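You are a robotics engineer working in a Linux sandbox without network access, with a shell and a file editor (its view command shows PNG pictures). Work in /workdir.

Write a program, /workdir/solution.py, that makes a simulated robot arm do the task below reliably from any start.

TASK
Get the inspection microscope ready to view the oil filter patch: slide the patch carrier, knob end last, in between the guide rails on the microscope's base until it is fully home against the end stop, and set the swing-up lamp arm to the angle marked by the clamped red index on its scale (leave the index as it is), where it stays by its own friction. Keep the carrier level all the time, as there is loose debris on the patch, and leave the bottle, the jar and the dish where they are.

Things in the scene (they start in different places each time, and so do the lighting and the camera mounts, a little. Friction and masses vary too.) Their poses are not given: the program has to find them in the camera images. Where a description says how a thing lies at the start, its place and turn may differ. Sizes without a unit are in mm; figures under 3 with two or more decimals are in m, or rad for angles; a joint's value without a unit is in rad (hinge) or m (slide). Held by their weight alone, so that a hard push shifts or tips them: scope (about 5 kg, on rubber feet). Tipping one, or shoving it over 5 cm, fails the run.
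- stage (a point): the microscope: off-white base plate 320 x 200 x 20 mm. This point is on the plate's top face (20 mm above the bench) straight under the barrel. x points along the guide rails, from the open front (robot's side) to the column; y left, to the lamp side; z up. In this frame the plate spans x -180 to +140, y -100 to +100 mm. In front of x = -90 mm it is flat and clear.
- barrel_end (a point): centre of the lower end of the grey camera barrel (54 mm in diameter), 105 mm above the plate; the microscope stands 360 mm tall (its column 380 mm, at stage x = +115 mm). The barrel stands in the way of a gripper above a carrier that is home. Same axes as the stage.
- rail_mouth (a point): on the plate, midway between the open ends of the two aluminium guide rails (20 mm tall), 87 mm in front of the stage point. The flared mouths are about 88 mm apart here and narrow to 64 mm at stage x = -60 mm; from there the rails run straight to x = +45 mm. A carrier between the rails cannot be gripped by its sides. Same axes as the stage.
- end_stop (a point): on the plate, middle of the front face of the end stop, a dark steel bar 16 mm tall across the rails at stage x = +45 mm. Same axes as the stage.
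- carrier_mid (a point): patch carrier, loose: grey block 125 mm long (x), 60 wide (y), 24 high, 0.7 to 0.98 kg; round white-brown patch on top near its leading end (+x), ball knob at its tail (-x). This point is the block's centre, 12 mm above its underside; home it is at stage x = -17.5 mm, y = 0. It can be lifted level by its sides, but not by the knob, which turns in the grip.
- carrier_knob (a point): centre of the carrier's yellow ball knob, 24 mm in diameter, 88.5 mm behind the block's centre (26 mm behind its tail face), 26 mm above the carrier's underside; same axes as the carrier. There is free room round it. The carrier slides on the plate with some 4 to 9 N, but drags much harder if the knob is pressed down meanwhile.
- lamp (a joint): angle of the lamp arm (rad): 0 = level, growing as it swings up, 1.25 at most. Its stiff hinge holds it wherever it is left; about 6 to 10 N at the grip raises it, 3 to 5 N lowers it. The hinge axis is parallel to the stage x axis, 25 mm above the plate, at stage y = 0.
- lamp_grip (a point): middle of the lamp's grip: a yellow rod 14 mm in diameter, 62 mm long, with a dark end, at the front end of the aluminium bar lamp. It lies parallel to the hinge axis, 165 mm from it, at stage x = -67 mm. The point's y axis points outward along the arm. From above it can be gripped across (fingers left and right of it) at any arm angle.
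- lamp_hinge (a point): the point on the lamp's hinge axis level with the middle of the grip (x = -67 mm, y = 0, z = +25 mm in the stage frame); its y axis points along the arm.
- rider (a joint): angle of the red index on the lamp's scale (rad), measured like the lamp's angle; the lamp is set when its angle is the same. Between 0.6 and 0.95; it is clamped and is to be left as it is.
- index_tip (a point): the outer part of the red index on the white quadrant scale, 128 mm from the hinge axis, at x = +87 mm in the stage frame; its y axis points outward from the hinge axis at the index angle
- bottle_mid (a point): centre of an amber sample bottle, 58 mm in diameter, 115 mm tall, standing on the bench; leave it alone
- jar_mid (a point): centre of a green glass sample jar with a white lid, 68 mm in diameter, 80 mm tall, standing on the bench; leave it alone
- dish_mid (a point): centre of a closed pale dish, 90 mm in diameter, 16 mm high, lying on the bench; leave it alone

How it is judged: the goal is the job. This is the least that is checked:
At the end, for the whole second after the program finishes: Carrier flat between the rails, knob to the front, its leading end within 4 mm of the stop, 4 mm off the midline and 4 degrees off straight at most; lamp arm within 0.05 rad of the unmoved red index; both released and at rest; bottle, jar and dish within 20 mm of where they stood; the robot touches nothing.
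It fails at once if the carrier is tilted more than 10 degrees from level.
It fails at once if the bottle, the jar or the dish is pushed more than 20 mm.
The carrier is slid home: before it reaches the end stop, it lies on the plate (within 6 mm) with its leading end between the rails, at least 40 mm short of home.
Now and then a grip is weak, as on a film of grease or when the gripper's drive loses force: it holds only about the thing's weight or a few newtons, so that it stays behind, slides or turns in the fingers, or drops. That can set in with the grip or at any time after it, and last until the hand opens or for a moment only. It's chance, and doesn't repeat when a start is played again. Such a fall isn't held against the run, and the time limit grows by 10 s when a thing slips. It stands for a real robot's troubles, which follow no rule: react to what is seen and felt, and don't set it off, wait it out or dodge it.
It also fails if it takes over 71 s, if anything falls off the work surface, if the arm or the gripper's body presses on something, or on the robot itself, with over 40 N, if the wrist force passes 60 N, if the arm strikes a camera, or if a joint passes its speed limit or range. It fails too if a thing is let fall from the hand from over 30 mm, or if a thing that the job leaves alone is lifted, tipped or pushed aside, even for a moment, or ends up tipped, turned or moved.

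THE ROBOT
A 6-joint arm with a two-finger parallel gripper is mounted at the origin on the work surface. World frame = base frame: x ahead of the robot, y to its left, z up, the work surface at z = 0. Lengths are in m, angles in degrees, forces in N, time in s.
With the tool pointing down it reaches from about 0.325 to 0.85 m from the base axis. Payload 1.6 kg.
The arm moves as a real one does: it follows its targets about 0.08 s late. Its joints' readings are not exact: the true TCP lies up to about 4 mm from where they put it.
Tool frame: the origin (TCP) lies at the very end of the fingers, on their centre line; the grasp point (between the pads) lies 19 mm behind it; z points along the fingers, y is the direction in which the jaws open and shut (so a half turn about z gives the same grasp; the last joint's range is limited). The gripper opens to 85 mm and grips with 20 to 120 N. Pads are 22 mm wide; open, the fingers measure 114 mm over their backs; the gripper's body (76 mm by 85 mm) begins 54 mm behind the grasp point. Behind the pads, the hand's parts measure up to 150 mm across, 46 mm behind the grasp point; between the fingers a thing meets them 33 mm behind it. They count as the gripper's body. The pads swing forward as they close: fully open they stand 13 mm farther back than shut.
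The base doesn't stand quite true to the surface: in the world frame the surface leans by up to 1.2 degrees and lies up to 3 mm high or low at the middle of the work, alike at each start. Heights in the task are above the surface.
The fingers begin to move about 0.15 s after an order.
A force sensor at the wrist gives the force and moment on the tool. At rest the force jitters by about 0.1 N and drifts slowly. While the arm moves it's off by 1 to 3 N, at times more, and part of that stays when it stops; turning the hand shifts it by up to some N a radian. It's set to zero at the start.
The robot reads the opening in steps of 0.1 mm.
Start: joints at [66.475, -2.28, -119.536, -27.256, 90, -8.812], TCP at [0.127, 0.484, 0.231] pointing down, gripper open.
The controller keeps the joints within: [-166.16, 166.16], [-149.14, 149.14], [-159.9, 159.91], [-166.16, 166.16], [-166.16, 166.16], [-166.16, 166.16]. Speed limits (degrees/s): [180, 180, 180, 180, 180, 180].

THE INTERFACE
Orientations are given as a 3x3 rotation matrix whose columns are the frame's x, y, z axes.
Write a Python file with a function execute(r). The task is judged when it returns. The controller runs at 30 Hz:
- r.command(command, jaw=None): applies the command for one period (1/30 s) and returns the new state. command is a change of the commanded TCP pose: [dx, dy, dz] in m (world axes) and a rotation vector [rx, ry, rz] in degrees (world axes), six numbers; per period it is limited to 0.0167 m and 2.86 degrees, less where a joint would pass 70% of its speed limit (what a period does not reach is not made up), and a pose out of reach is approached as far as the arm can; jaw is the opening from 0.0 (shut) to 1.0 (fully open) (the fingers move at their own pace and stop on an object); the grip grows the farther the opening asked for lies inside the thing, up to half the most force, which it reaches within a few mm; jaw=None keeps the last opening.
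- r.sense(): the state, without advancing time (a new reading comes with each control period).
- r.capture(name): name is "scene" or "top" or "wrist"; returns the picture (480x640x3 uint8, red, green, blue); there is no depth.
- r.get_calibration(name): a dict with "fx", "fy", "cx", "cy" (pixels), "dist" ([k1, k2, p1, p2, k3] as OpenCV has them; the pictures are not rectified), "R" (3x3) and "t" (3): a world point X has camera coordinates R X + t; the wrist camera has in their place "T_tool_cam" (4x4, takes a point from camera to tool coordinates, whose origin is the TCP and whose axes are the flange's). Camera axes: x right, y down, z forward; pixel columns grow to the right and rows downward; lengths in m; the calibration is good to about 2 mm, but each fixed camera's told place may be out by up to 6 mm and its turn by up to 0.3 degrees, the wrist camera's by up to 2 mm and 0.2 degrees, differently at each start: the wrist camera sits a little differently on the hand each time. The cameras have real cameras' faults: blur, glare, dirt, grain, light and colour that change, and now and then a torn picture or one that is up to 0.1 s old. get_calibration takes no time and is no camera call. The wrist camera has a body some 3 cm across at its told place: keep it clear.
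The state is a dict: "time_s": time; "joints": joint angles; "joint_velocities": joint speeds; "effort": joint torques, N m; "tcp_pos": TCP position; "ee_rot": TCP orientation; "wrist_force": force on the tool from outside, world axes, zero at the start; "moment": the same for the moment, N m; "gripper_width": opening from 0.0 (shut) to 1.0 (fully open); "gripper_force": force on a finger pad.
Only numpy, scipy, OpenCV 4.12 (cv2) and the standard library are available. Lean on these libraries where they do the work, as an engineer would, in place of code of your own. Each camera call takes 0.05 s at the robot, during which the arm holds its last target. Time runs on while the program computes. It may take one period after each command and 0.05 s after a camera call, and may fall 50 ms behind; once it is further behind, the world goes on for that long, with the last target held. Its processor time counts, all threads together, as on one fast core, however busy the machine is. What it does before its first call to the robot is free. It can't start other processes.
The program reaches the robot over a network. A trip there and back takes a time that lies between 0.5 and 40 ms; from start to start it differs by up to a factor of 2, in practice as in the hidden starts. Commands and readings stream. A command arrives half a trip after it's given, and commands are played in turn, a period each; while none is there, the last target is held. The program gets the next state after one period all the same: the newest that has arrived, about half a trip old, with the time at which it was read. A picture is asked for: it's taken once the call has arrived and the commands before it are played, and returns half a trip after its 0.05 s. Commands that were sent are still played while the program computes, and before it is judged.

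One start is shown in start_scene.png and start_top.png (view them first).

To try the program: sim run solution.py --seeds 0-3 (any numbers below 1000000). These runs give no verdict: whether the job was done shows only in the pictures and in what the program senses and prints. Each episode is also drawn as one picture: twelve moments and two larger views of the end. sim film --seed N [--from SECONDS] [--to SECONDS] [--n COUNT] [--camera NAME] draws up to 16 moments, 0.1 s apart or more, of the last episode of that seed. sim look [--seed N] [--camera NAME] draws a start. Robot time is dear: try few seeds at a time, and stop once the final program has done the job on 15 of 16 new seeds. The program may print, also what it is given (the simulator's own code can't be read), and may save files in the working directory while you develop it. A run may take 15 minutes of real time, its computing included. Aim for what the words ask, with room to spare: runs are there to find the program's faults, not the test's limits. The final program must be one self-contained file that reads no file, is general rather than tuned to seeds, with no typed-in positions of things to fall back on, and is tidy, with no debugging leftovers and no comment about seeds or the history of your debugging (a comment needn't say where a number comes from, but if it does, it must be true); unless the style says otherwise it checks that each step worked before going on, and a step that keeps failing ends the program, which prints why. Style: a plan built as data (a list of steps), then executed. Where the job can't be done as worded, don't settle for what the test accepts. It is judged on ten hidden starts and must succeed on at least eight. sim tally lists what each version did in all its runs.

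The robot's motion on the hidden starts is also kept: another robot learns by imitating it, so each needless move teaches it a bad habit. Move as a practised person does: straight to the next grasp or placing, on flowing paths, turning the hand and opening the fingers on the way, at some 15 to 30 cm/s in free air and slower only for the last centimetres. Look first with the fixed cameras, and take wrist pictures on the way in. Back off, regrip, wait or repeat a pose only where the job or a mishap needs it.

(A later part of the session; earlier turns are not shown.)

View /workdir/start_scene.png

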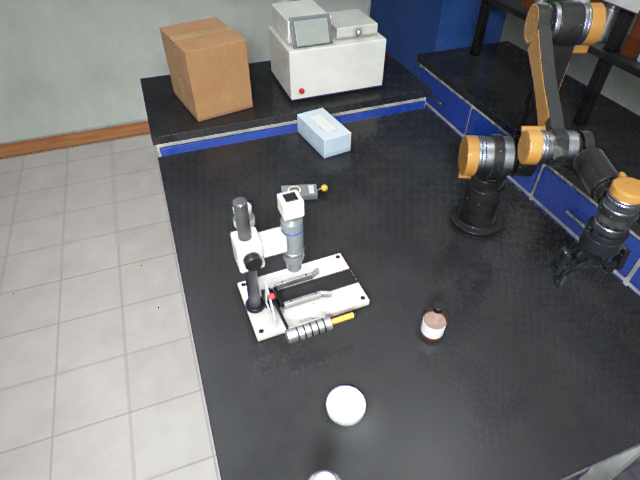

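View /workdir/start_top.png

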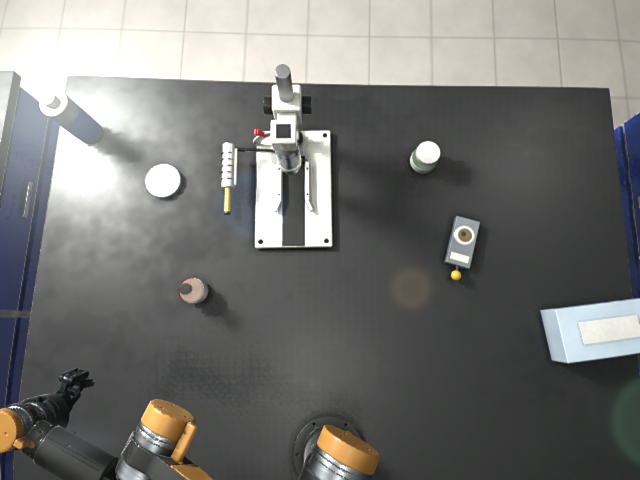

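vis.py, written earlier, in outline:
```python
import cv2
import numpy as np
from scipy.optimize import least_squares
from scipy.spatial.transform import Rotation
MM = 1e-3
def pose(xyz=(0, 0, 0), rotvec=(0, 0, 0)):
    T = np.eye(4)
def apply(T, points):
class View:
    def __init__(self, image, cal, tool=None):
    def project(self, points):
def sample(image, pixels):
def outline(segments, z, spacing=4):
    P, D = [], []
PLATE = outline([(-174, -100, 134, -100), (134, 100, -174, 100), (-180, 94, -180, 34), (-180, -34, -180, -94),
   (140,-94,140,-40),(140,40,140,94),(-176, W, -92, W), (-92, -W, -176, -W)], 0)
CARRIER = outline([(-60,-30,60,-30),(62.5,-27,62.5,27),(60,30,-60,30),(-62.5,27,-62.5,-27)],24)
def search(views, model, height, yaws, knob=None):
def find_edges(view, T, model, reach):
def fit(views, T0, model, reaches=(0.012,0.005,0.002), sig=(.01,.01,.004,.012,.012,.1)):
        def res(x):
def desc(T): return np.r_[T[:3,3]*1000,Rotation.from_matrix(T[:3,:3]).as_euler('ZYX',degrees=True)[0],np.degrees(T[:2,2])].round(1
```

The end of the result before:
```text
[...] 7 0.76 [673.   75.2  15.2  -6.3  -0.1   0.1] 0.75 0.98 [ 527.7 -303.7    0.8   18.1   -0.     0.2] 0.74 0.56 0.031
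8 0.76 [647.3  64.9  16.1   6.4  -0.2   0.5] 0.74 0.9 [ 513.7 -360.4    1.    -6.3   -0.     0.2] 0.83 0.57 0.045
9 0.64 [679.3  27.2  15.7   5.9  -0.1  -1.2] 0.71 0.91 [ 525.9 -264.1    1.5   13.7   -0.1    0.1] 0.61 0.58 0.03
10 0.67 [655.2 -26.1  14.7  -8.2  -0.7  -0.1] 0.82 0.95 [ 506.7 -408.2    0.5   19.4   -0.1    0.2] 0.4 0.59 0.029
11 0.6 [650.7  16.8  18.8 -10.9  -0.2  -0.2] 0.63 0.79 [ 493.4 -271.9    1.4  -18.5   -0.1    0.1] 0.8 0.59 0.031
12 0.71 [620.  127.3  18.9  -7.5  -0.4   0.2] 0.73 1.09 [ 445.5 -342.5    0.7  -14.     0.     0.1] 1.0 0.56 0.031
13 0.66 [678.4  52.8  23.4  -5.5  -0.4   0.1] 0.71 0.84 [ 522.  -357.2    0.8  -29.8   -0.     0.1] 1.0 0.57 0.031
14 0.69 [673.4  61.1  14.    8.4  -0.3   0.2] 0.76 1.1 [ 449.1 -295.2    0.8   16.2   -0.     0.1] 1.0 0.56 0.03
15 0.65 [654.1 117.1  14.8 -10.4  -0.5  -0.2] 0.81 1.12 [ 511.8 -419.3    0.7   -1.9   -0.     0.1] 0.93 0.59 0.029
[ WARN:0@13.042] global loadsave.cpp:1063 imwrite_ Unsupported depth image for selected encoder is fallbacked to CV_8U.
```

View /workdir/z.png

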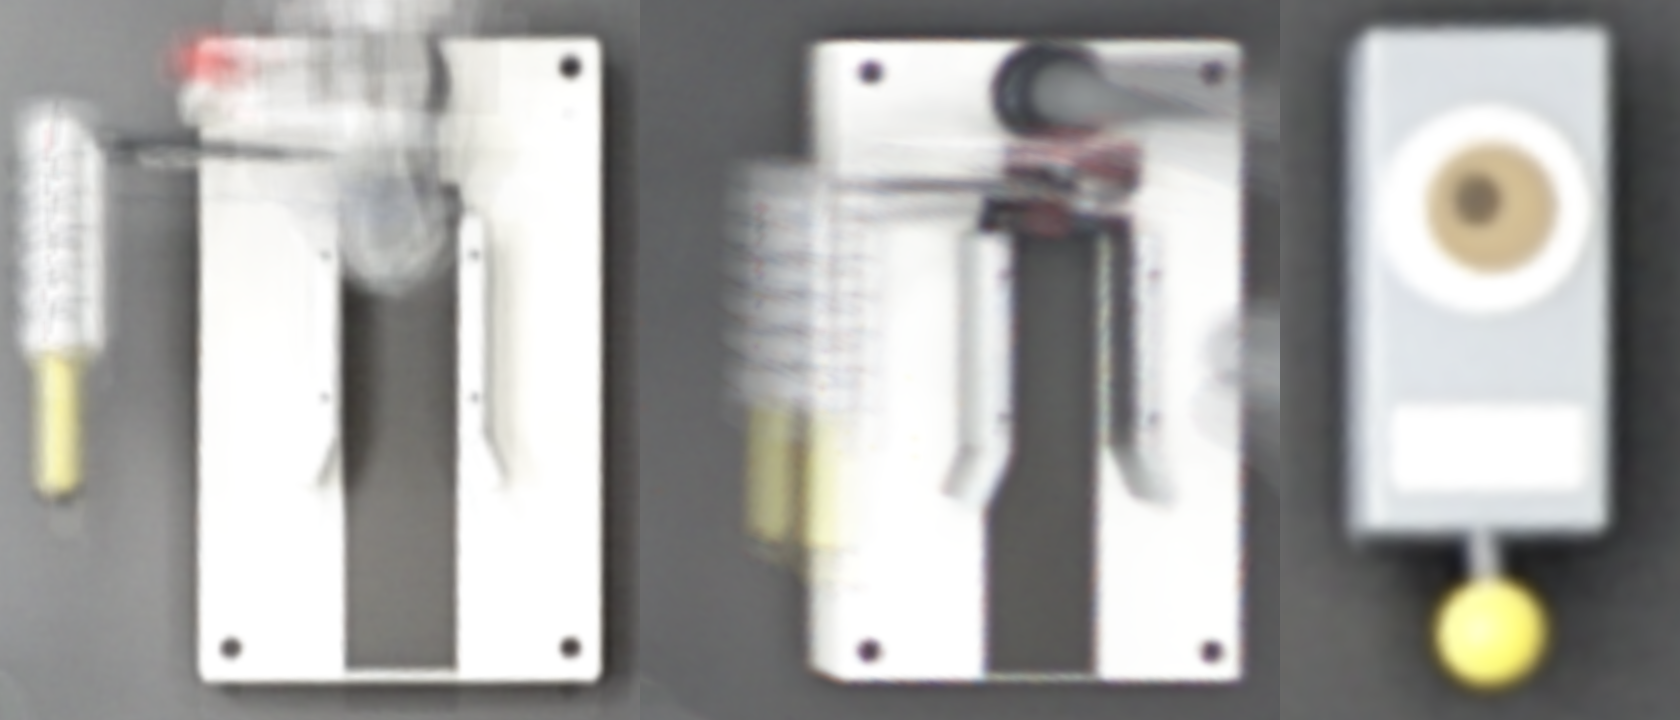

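```bash
cd /workdir; cat vis.py > ex.py; cat >> ex.py <<'E'
import pickle,os
from scipy.ndimage import convolve1d
def hand(frame,xyz,tilt):
    return frame@pose(np.array(xyz)*MM,(0,-np.radians(tilt),0))@pose(rotvec=(np.pi,0,0))
def tool(s):
    T=np.eye(4);T[:3,:3]=s['ee_rot'];T[:3,3]=s['tcp_pos'];return T
def execute(r):
    np.set_printoptions(suppress=True,linewidth=200,precision=2)
    s=r.sense(); cmd=tool(s); L=[];P=[]
    cal={n:r.get_calibration(n) for n in ['top','scene','wrist']}
    V=[View(r.capture(n),cal[n]) for n in ['top','scene']]
    a,S=search(V,PLATE,.02,range(-45,46,3)); b,K=search(V,CARRIER,0,range(-90,91,5),(-.0885,0,.026))
    S,q=fit(V,S,PLATE,sig=(.01,.01,.0001,.0001,.0001,.1))
    def move(way,jaw=None):
        nonlocal cmd,s
        R0=Rotation.from_matrix(cmd[:3,:3]);Q=[np.r_[cmd[:3,3],0,0,0]];t=[0]
        for T,v in way:
            Q.append(np.r_[T[:3,3],(Rotation.from_matrix(T[:3,:3])*R0.inv()).as_rotvec()]);d=Q[-1]-Q[-2]
            t.append(t[-1]+max(np.linalg.norm(d[:3])/v,np.linalg.norm(d[3:])/1.0))
        ts=np.arange(-.2,t[-1]+.25,1/30);w=np.hanning(15)
        X=convolve1d(np.array([np.interp(ts,t,q) for q in np.array(Q).T]).T,w/w.sum(),axis=0,mode='nearest')
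        for x in X:
            T=pose(x[:3],(Rotation.from_rotvec(x[3:])*R0).as_rotvec())
            s=r.command(np.r_[T[:3,3]-cmd[:3,3],Rotation.from_matrix(T[:3,:3]@cmd[:3,:3].T).as_rotvec(degrees=True)],jaw);cmd=T;L.append((cmd,s))
        for i in range(12): s=r.command(np.zeros(6));L.append((cmd,s))
        P.append((r.capture('wrist'),tool(s)))
        print(s['time_s'],(tool(s)-cmd)[:3,3]*1000,s['joints'],s['wrist_force'],s['gripper_width'])
    move([(hand(S,(-170,165,190),40),.25)],.55)
    move([(hand(S,(-130,160,120),40),.2)])
    move([(hand(S,(-62,120,130),40),.2)],.17)
    move([(hand(S,(-200,60,150),35),.2)],1)
    move([(hand(K,(-40,0,110),25),.25)])
    move([(hand(K,(-10,0,60),25),.25)])
    move([(hand(K,(-30,0,80),25),.25),(hand(S,(-165,0,40),25),.25)],.7)
    move([(hand(S,(-110,0,35),25),.1)],.28)
    pickle.dump((S,K,cal,P,L),open('/workdir/d/ex%d.pk'%(S[1,3]*1000),'wb'))
E
sim run ex.py --seeds 0-2; ls d pics; python3 - <<'E'
import pickle,cv2,numpy as np,glob
for k,f in enumerate(sorted(glob.glob('d/ex*'))):
    ims=[p[0][...,::-1] for p in pickle.load(open(f,'rb'))[3]];ims.append(ims[0]*0)
    cv2.imwrite(f'z{k}.png',np.vstack([np.hstack(ims[i*3:i*3+3]) for i in range(3)]))
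E
```

View /workdir/z0.png

View /workdir/z2.png

```text
seed 0: ran (16.7 s, 0.43 s of it while the program computed)
  peaks (forces smoothed over 0.04 s; joint_speed as a share of its limit): {'wrist_N': 1.7, 'joint_speed': 0.3}
  printed:
    3.4667 [-0.35  0.44  0.62] [  16.35   23.13 -136.82 -106.71   72.59   21.75] [ 0.7  -1.36  0.77] 0.550327868852459
    4.8083 [-0.35  0.71  0.67] [  13.5    39.92 -130.4  -117.77   74.31   19.37] [ 0.73 -1.59  0.96] 0.550327868852459
    6.1583 [-0.35  0.19  0.43] [   5.98   40.62 -123.06 -112.5    78.94   13.32] [ 0.81 -1.35  0.86] 0.16967213114754096
    7.8667 [-0.32  0.66  0.41] [   2.69   24.12 -149.64 -118.07   82.     11.42] [ 1.12 -1.41  0.78] 1.000327868852459
    10.3417 [-0.66  0.37  0.53] [ -46.92   26.75 -125.51  -74.75  111.97  -59.52] [ 0.99 -0.91  0.61] 1.000327868852459
    11.525 [-0.54  0.19  0.61] [ -44.13   37.46 -121.84  -82.88  111.37  -56.58] [ 0.74 -1.04  0.51] 1.000327868852459
    13.8 [-0.23 -0.06  0.59] [  -7.99   41.76 -143.02 -119.88   88.58    3.03] [ 0.9  -1.75  0.75] 0.699344262295082
    15.3083 [-0.38  0.65  0.48] [  -8.3    42.8  -133.74 -111.64   88.72    2.62] [ 0.96 -1.47  0.62] 0.280327868852459
seed 1: ran (17.59 s, 0.51 s of it while the program computed)
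  peaks (forces smoothed over 0.04 s; joint_speed as a share of its limit): {'wrist_N': 1.6, 'joint_speed': 0.33}
  printed:
    3.3 [-0.36  0.68  0.65] [  16.71   22.67 -142.94 -115.56   85.78    5.  ] [-1.55 -0.26 -0.47] 0.550327868852459
    4.6417 [-0.35  0.69  0.67] [  15.43   40.68 -135.1  -125.81   86.55    4.01] [-1.43 -0.09 -0.5 ] 0.550327868852459
    5.975 [-0.25  0.2   0.54] [   9.91   40.68 -125.1  -115.91   90.07   -0.19] [-1.55 -0.02 -0.51] 0.16967213114754096
    7.675 [-0.33  0.69  0.37] [   0.17   24.3  -150.58 -119.59   95.68   -8.22] [-1.29 -0.08 -0.43] 1.000327868852459
    10.6417 [-0.62  0.5   0.56] [ -61.19   24.49 -127.88  -73.13  112.86  -64.06] [-1.22 -0.06 -0.29] 1.000327868852459
    11.8083 [-0.69  0.15  0.63] [ -58.22   35.5  -124.73  -82.22  112.26  -60.87] [-1.49 -0.04 -0.44] 1.000327868852459
    14.7083 [-0.29 -0.17  0.6 ] [  -6.3    40.83 -139.97 -115.06   96.82  -14.93] [-1.2  -0.01 -0.35] 0.699344262295082
    16.2167 [-0.38  0.63  0.48] [  -4.36   42.75 -130.25 -107.43   96.07  -13.21] [-1.35 -0.22 -0.33] 0.280327868852459
seed 2: ran (17.47 s, 0.33 s of it while the program computed)
  peaks (forces smoothed over 0.04 s; joint_speed as a share of its limit): {'wrist_N': 1.48, 'joint_speed': 0.28}
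  printed:
    3.0333 [-0.3   0.5   0.65] [  28.69   21.51 -135.88 -100.87   66.42   31.09] [-0.57 -0.28 -0.05] 0.550327868852459
    4.375 [-0.34  0.75  0.68] [  25.17   38.34 -130.61 -113.66   68.4    27.92] [-0.47 -0.2   0.04] 0.550327868852459
    5.7167 [-0.23  0.25  0.5 ] [  16.76   39.19 -125.01 -111.25   73.31   20.75] [-0.7  -0.16 -0.03] 0.16967213114754096
    7.425 [-0.31  0.67  0.41] [  16.95   21.83 -150.99 -114.98   75.06   22.18] [-0.62 -0.2  -0.07] 1.000327868852459
    10.4667 [-0.45  0.64  0.57] [ -46.03   33.86 -125.14  -93.29   96.7   -14.64] [-0.62 -0.18 -0.1 ] 1.000327868852459
    11.6417 [-0.33  0.61  0.59] [ -45.16   44.42 -118.48  -97.27   96.37  -13.86] [-0.67  0.09 -0.02] 1.000327868852459
    14.5583 [-0.23  0.15  0.59] [   4.28   41.95 -146.8  -123.24   84.13   12.64] [-0.34 -0.33 -0.1 ] 0.699344262295082
    16.075 [-0.37  0.6   0.49] [   2.59   42.31 -138.11 -115.04   84.82   11.03] [-0.6  -0.07  0.04] 0.280327868852459
seed 0 drawn, picture: /workdir/pics/film_19_0.png
seed 1 drawn, picture: /workdir/pics/film_19_1.png
seed 2 drawn, picture: /workdir/pics/film_19_2.png
3 run
d:
ex-30.pk
ex61.pk
ex75.pk
s0.pk
s1.pk
s10.pk
s11.pk
s12.pk
s13.pk
s14.pk
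s15.pk
s2.pk
s3.pk
s4.pk
s5.pk
s6.pk
s7.pk
s8.pk
s9.pk

pics:
film_19_0.png
film_19_1.png
film_19_2.png
look_1.png
```

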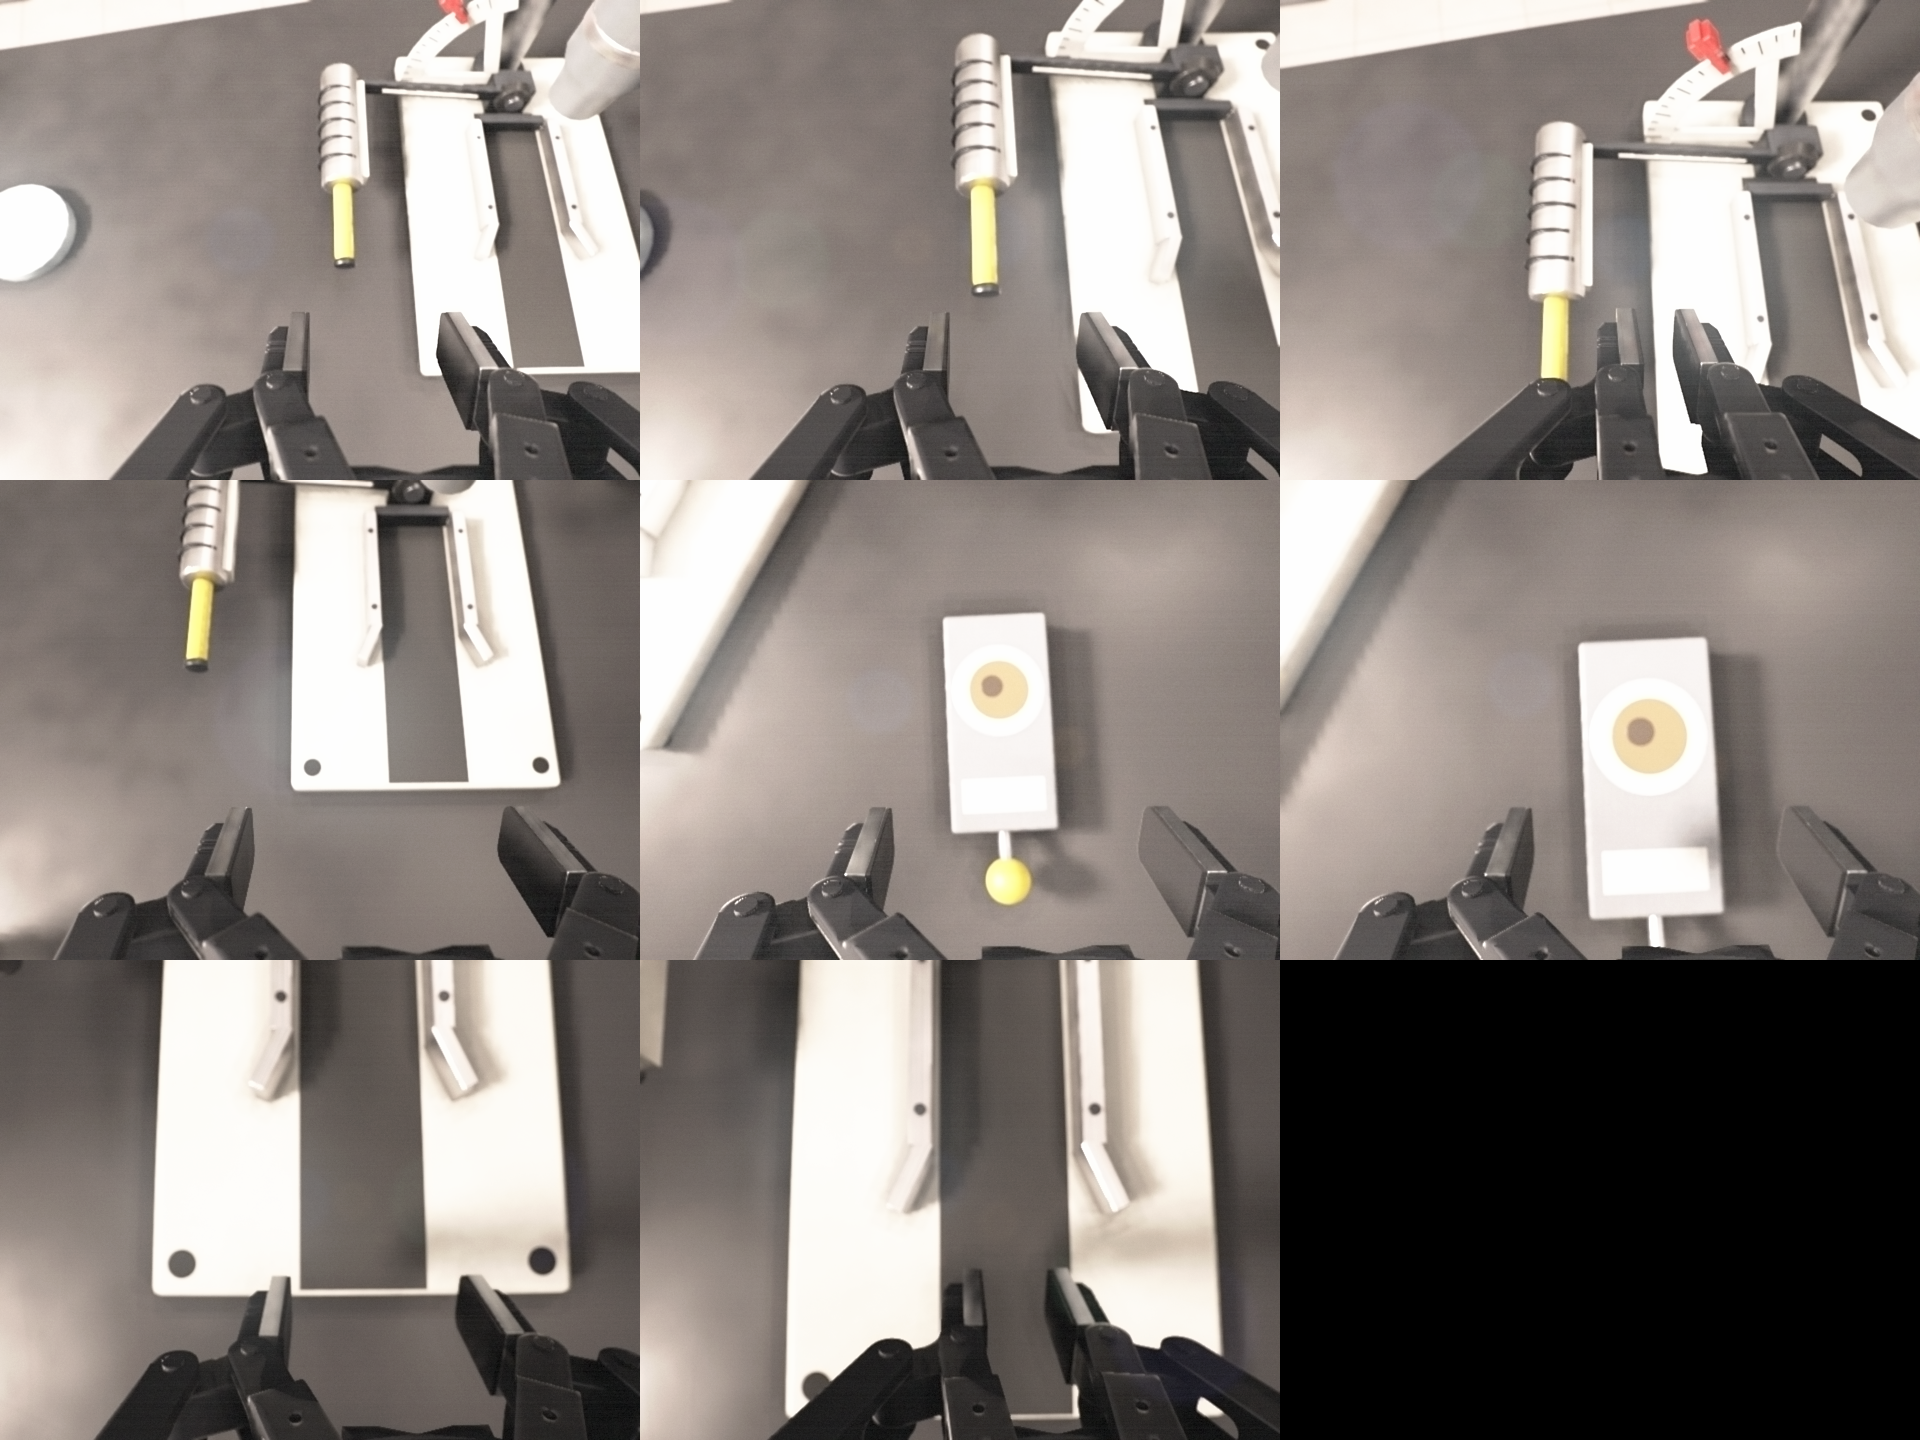

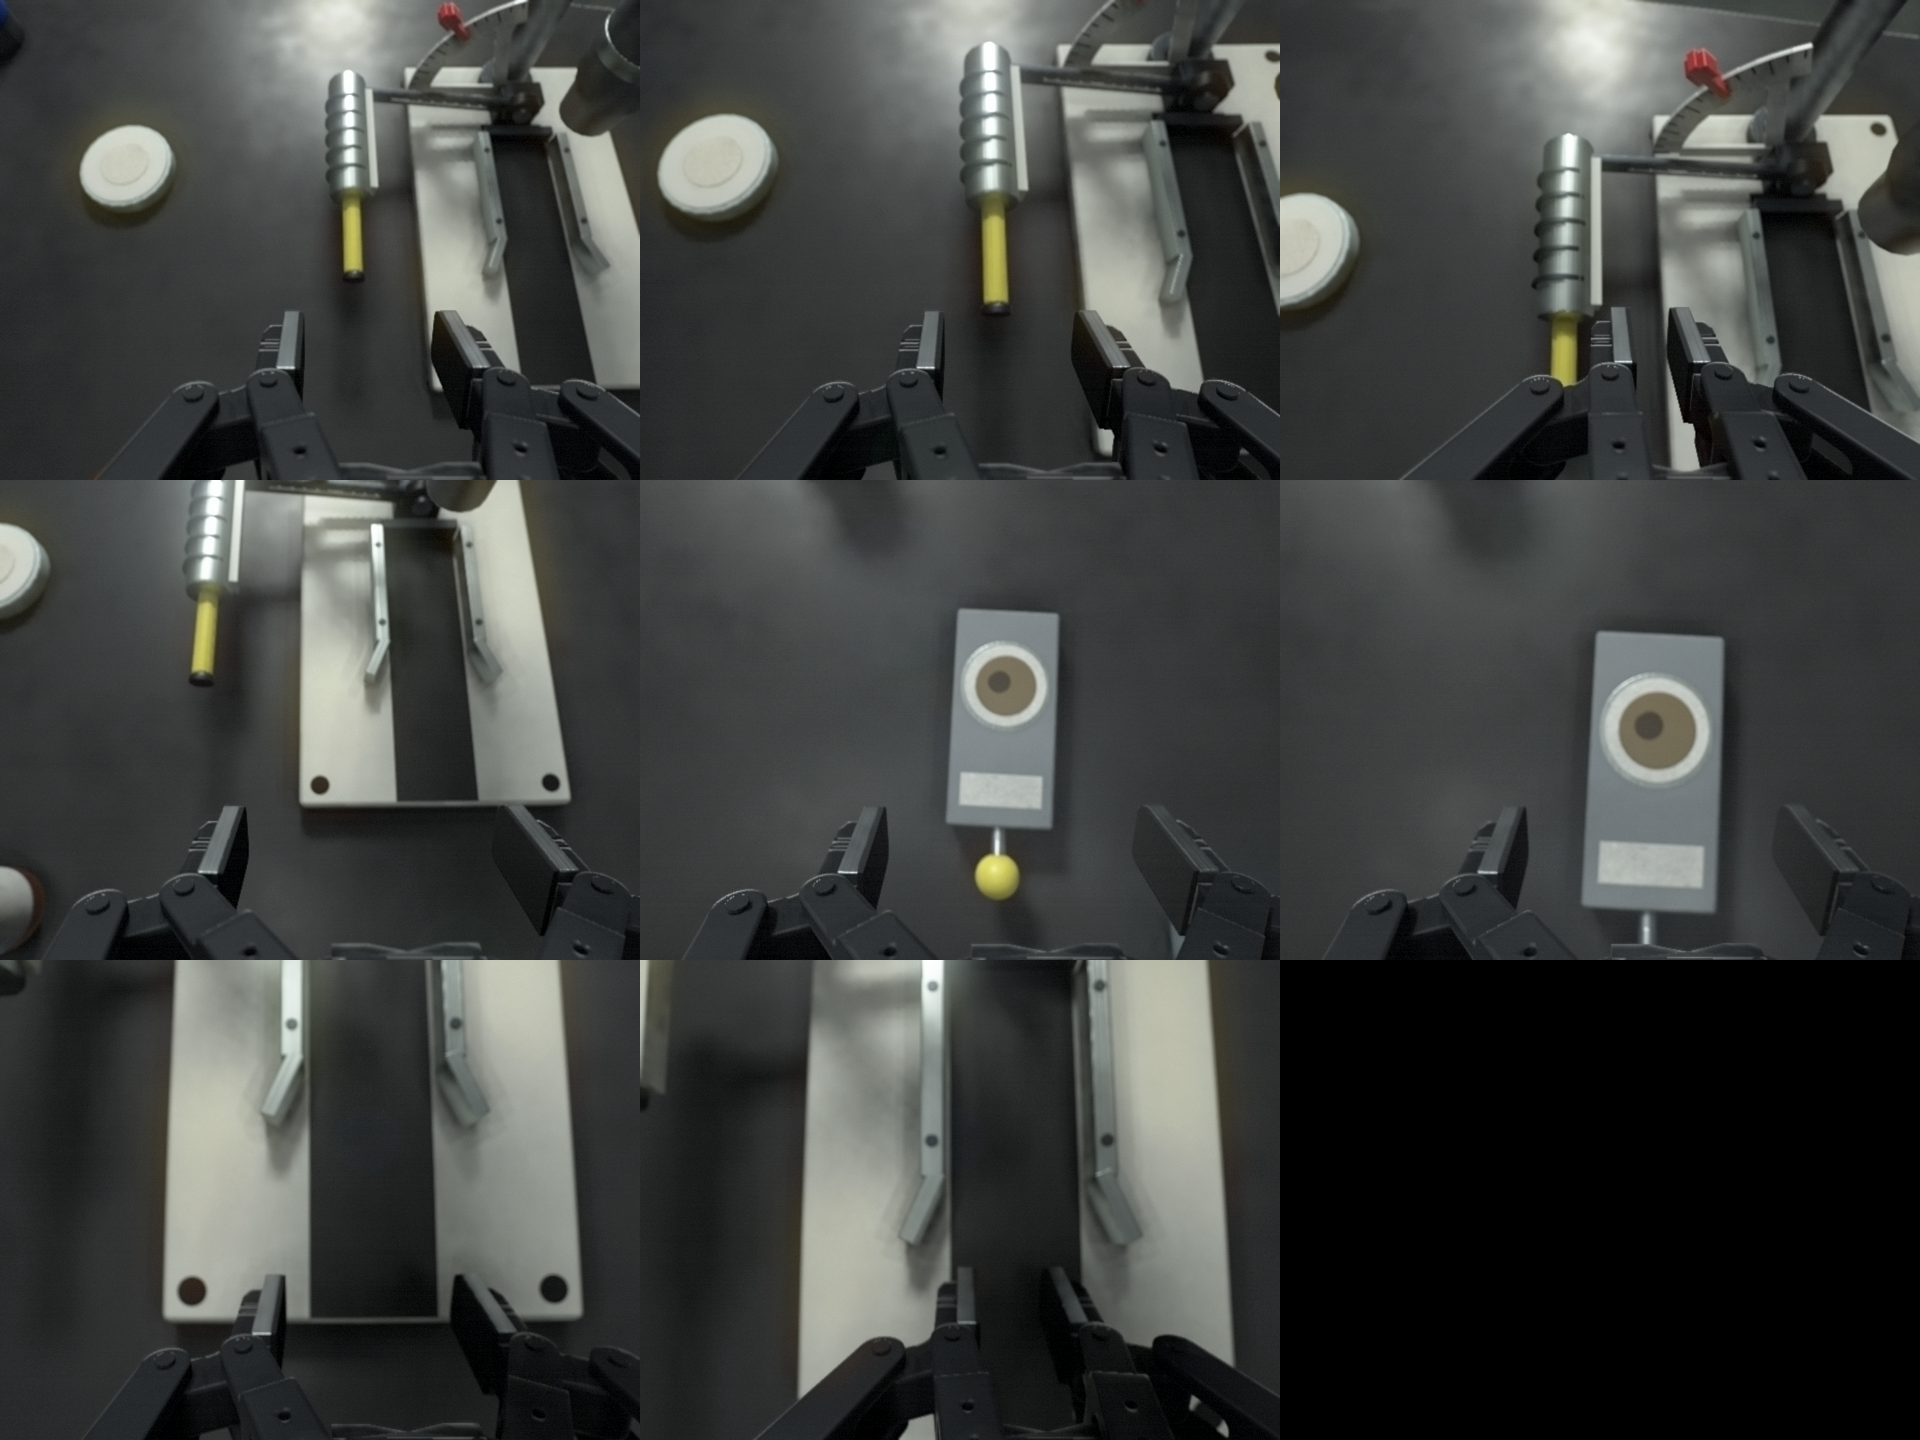

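```bash
cd /workdir; cat > t2.py <<'E'
from vis import *
import vis,pickle,glob
np.set_printoptions(suppress=True,linewidth=200,precision=2)
fe=vis.find_edges
def fe2(v,T,m,r):
    p,q,n=fe(v,T,m,r); ok=(q[:,1]<300)|((q[:,0]>v.gap[0])&(q[:,0]<v.gap[1])&(q[:,1]<455))|((q[:,1]<370)&((q[:,0]<v.gap[0]-70)|(q[:,0]>v.gap[1]+95)))
    return p[ok],q[ok],n[ok]
vis.find_edges=fe2
W=29
PL = outline([(-174, -100, -20, -100), (80, 100, -174, 100), (-180, 94, -180, 34), (-180, -34, -180, -94),(140,40,140,94),(-176, W, -100, W), (-92, -W, -176, -W)], 0)
O=[];I=[]
for f in sorted(glob.glob('d/ex*')):
    S,K,cal,P,L=pickle.load(open(f,'rb'));print(f,desc(S),desc(K),cal['wrist']['T_tool_cam'][:3,3]*1000)
    for i,(im,T) in enumerate(P):
        v=View(im,cal['wrist'],T);w=[47,47,14,85,85,85,60,24][i];v.gap=(372-w*1.4+8,372+w*1.4-8)
        if i in(4,5): F,q=fit([v],K,CARRIER,(.012,.005,.002,.002),sig=(.01,.01,.01,.02,.02,.1))
        else: F,q=fit([v],S,PL,(.015,.006,.002,.002),sig=(.01,.01,.01,.02,.02,.1))
        print(i,desc(F),round(q,2))
        if i==3:o=ortho(v,F,-200,160,-120,120)
        if i==5:O.append(np.hstack([o,ortho(v,F,-110,70,-40,40,24,.25)]))
        if i==2:I.append(ortho(v,F@pose((.087,0,.025),(0,-np.pi/2,0)),-10,150,-10,150,0,.3)[:533,:533])
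cv2.imwrite('z.png',np.vstack([np.hstack(O[::2])[:,:1599],np.hstack(I)])[...,::-1].astype('u1'))
for c,s in L[60:100]: print(s['time_s'],(s['tcp_pos']-c[:3,3])*1000,s['wrist_force'])
E
python3 t2.py
```

View /workdir/z.png

View /workdir/pics/film_19_2.png

```text
d/ex-30.pk [661.4 -30.4  20.  -11.3   0.    0. ] [ 544. -296.    0.   15.    0.    0.] [  82.62  -18.11 -142.53]
0 [664.9 -24.7  29.3 -11.6   0.9  -0.7] 0.41
1 [659.7 -25.2  31.6 -13.    0.5   0.5] 0.24
2 [667.  -29.9  24.3 -11.8  -0.1  -0.1] 0.3
3 [666.4 -31.5  23.1 -11.1  -0.6  -1.4] 0.85
4 [ 547.  -299.6    4.    17.4   -0.3    0.2] 0.98
5 [ 546.8 -299.8    3.4   17.4   -0.7    0.1] 0.98
6 [668.5 -33.1  20.8 -11.   -0.9   0.5] 0.59
7 [661.  -32.   20.5 -11.1  -0.9   0. ] 0.39
d/ex61.pk [627.4  61.   20.   -9.6   0.   -0. ] [ 528. -384.    0.  -30.    0.    0.] [  82.62  -18.11 -142.52]
0 [621.8  68.   26.9 -10.1   0.9  -0. ] 0.42
1 [621.   69.   27.2  -9.9   0.7   0.1] 0.26
2 [627.   63.4  19.1  -9.9   0.    0.1] 0.3
3 [626.9  61.5  17.5  -9.6  -0.5  -0.5] 0.73
4 [ 527.7 -387.8    2.9  -32.    -0.7    0.3] 0.97
5 [ 527.4 -387.6    2.8  -32.1   -0.8    0.4] 0.97
6 [627.3  61.2  17.1  -9.5  -0.7   1. ] 0.6
7 [627.3  60.4  17.2  -9.5  -0.8  -0.1] 0.4
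d/ex75.pk [682.2  75.4  20.   10.1   0.   -0. ] [ 448. -400.    0.    5.    0.    0.] [  82.62  -18.11 -142.53]
0 [677.1  70.5  23.   10.1   0.4   0.3] 0.46
1 [678.9  69.9  20.3  10.1   0.1   0.2] 0.31
2 [679.7  69.4  18.1  10.1   0.    0.1] 0.2
3 [678.3  67.9  18.6   9.9   0.1   0.1] 0.64
4 [ 453.2 -406.5    3.4    1.9   -0.4   -0. ] 0.99
5 [ 452.9 -406.3    3.5    1.9   -0.6    0. ] 1.0
6 [679.2  67.6  19.5  10.3  -0.7   0.1] 0.47
7 [683.5  68.1  19.5  10.3  -0.5  -0.4] 0.39
2.6667 [-12.46   9.47   1.99] [-0.85 -0.25  0.32]
2.7 [-10.44   7.84   1.78] [-0.8  -1.02 -0.06]
2.7333 [-8.24  6.01  1.59] [-0.96 -0.78 -0.21]
2.7667 [-6.03  4.01  1.43] [-1.12 -0.44 -0.3 ]
2.8 [-4.02  2.18  1.37] [-0.91 -0.59 -0.16]
2.8333 [-2.5   1.09  1.25] [-0.75 -0.42 -0.57]
2.8667 [-1.45  0.4   1.19] [-0.98 -0.04 -0.62]
2.9 [-0.82  0.07  1.16] [-1.24 -0.27 -0.68]
2.9333 [-0.57  0.19  1.12] [-1.43 -0.37 -0.37]
2.9667 [-0.58  0.75  1.09] [-1.51  0.28 -0.53]
3.0 [-0.52  0.73  1.07] [-1.46 -0.49 -0.37]
3.0333 [-0.48  0.76  1.05] [-1.17 -0.06 -0.44]
3.0667 [-0.45  0.76  1.  ] [-1.53 -0.15 -0.4 ]
3.1 [-0.44  0.76  0.94] [-1.55  0.05 -0.39]
3.1333 [-0.43  0.76  0.87] [-1.6  -0.03 -0.26]
3.1667 [-0.41  0.77  0.81] [-1.49 -0.09 -0.48]
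3.2 [-0.41  0.79  0.76] [-1.24  0.09 -0.52]
3.2333 [-0.4   0.75  0.71] [-1.23  0.03 -0.62]
3.2667 [-0.39  0.72  0.66] [-1.33  0.   -0.59]
3.3 [-0.36  0.68  0.65] [-1.55 -0.26 -0.47]
3.4083 [-0.33  0.57  0.55] [-1.28 -0.12 -0.42]
3.4417 [-0.34  0.58  0.6 ] [-1.42 -0.04 -0.5 ]
3.475 [-0.44  0.55  0.8 ] [-1.21 -0.1  -0.53]
3.5083 [-0.7   0.52  1.25] [-1.58  0.04 -0.51]
3.5417 [-1.16  0.54  2.16] [-1.61 -0.09 -0.64]
3.575 [-1.88  0.56  3.43] [-1.42 -0.21 -0.33]
3.6083 [-2.81  0.64  5.14] [-1.55 -0.07 -0.37]
3.6417 [-3.93  0.77  7.09] [-1.29 -0.21 -0.45]
3.675 [-5.12  0.97  9.1 ] [-1.87 -0.23 -0.17]
3.7083 [-6.35  1.33 11.  ] [-1.59 -0.25 -0.08]
3.7417 [-7.47  1.85 12.64] [-1.8   1.5   0.12]
3.775 [-8.18  1.81 13.84] [-1.39  0.08  0.04]
3.8083 [-8.65  1.81 14.64] [-1.51 -0.25 -0.16]
3.8417 [-8.89  1.76 14.98] [-1.61  0.24 -0.42]
3.875 [-8.85  1.58 14.94] [-1.72  0.38 -1.01]
3.9083 [-8.5   1.18 14.51] [-2.23  0.2  -0.78]
3.9417 [-7.83  0.52 13.61] [-1.48 -1.02 -1.94]
3.975 [-7.   -0.18 12.35] [-1.71 -0.23 -1.61]
4.0083 [-6.2   0.02 10.64] [-1.36  0.16 -1.52]
4.0417 [-5.33  0.64  8.66] [-1.17  1.   -1.14]
```

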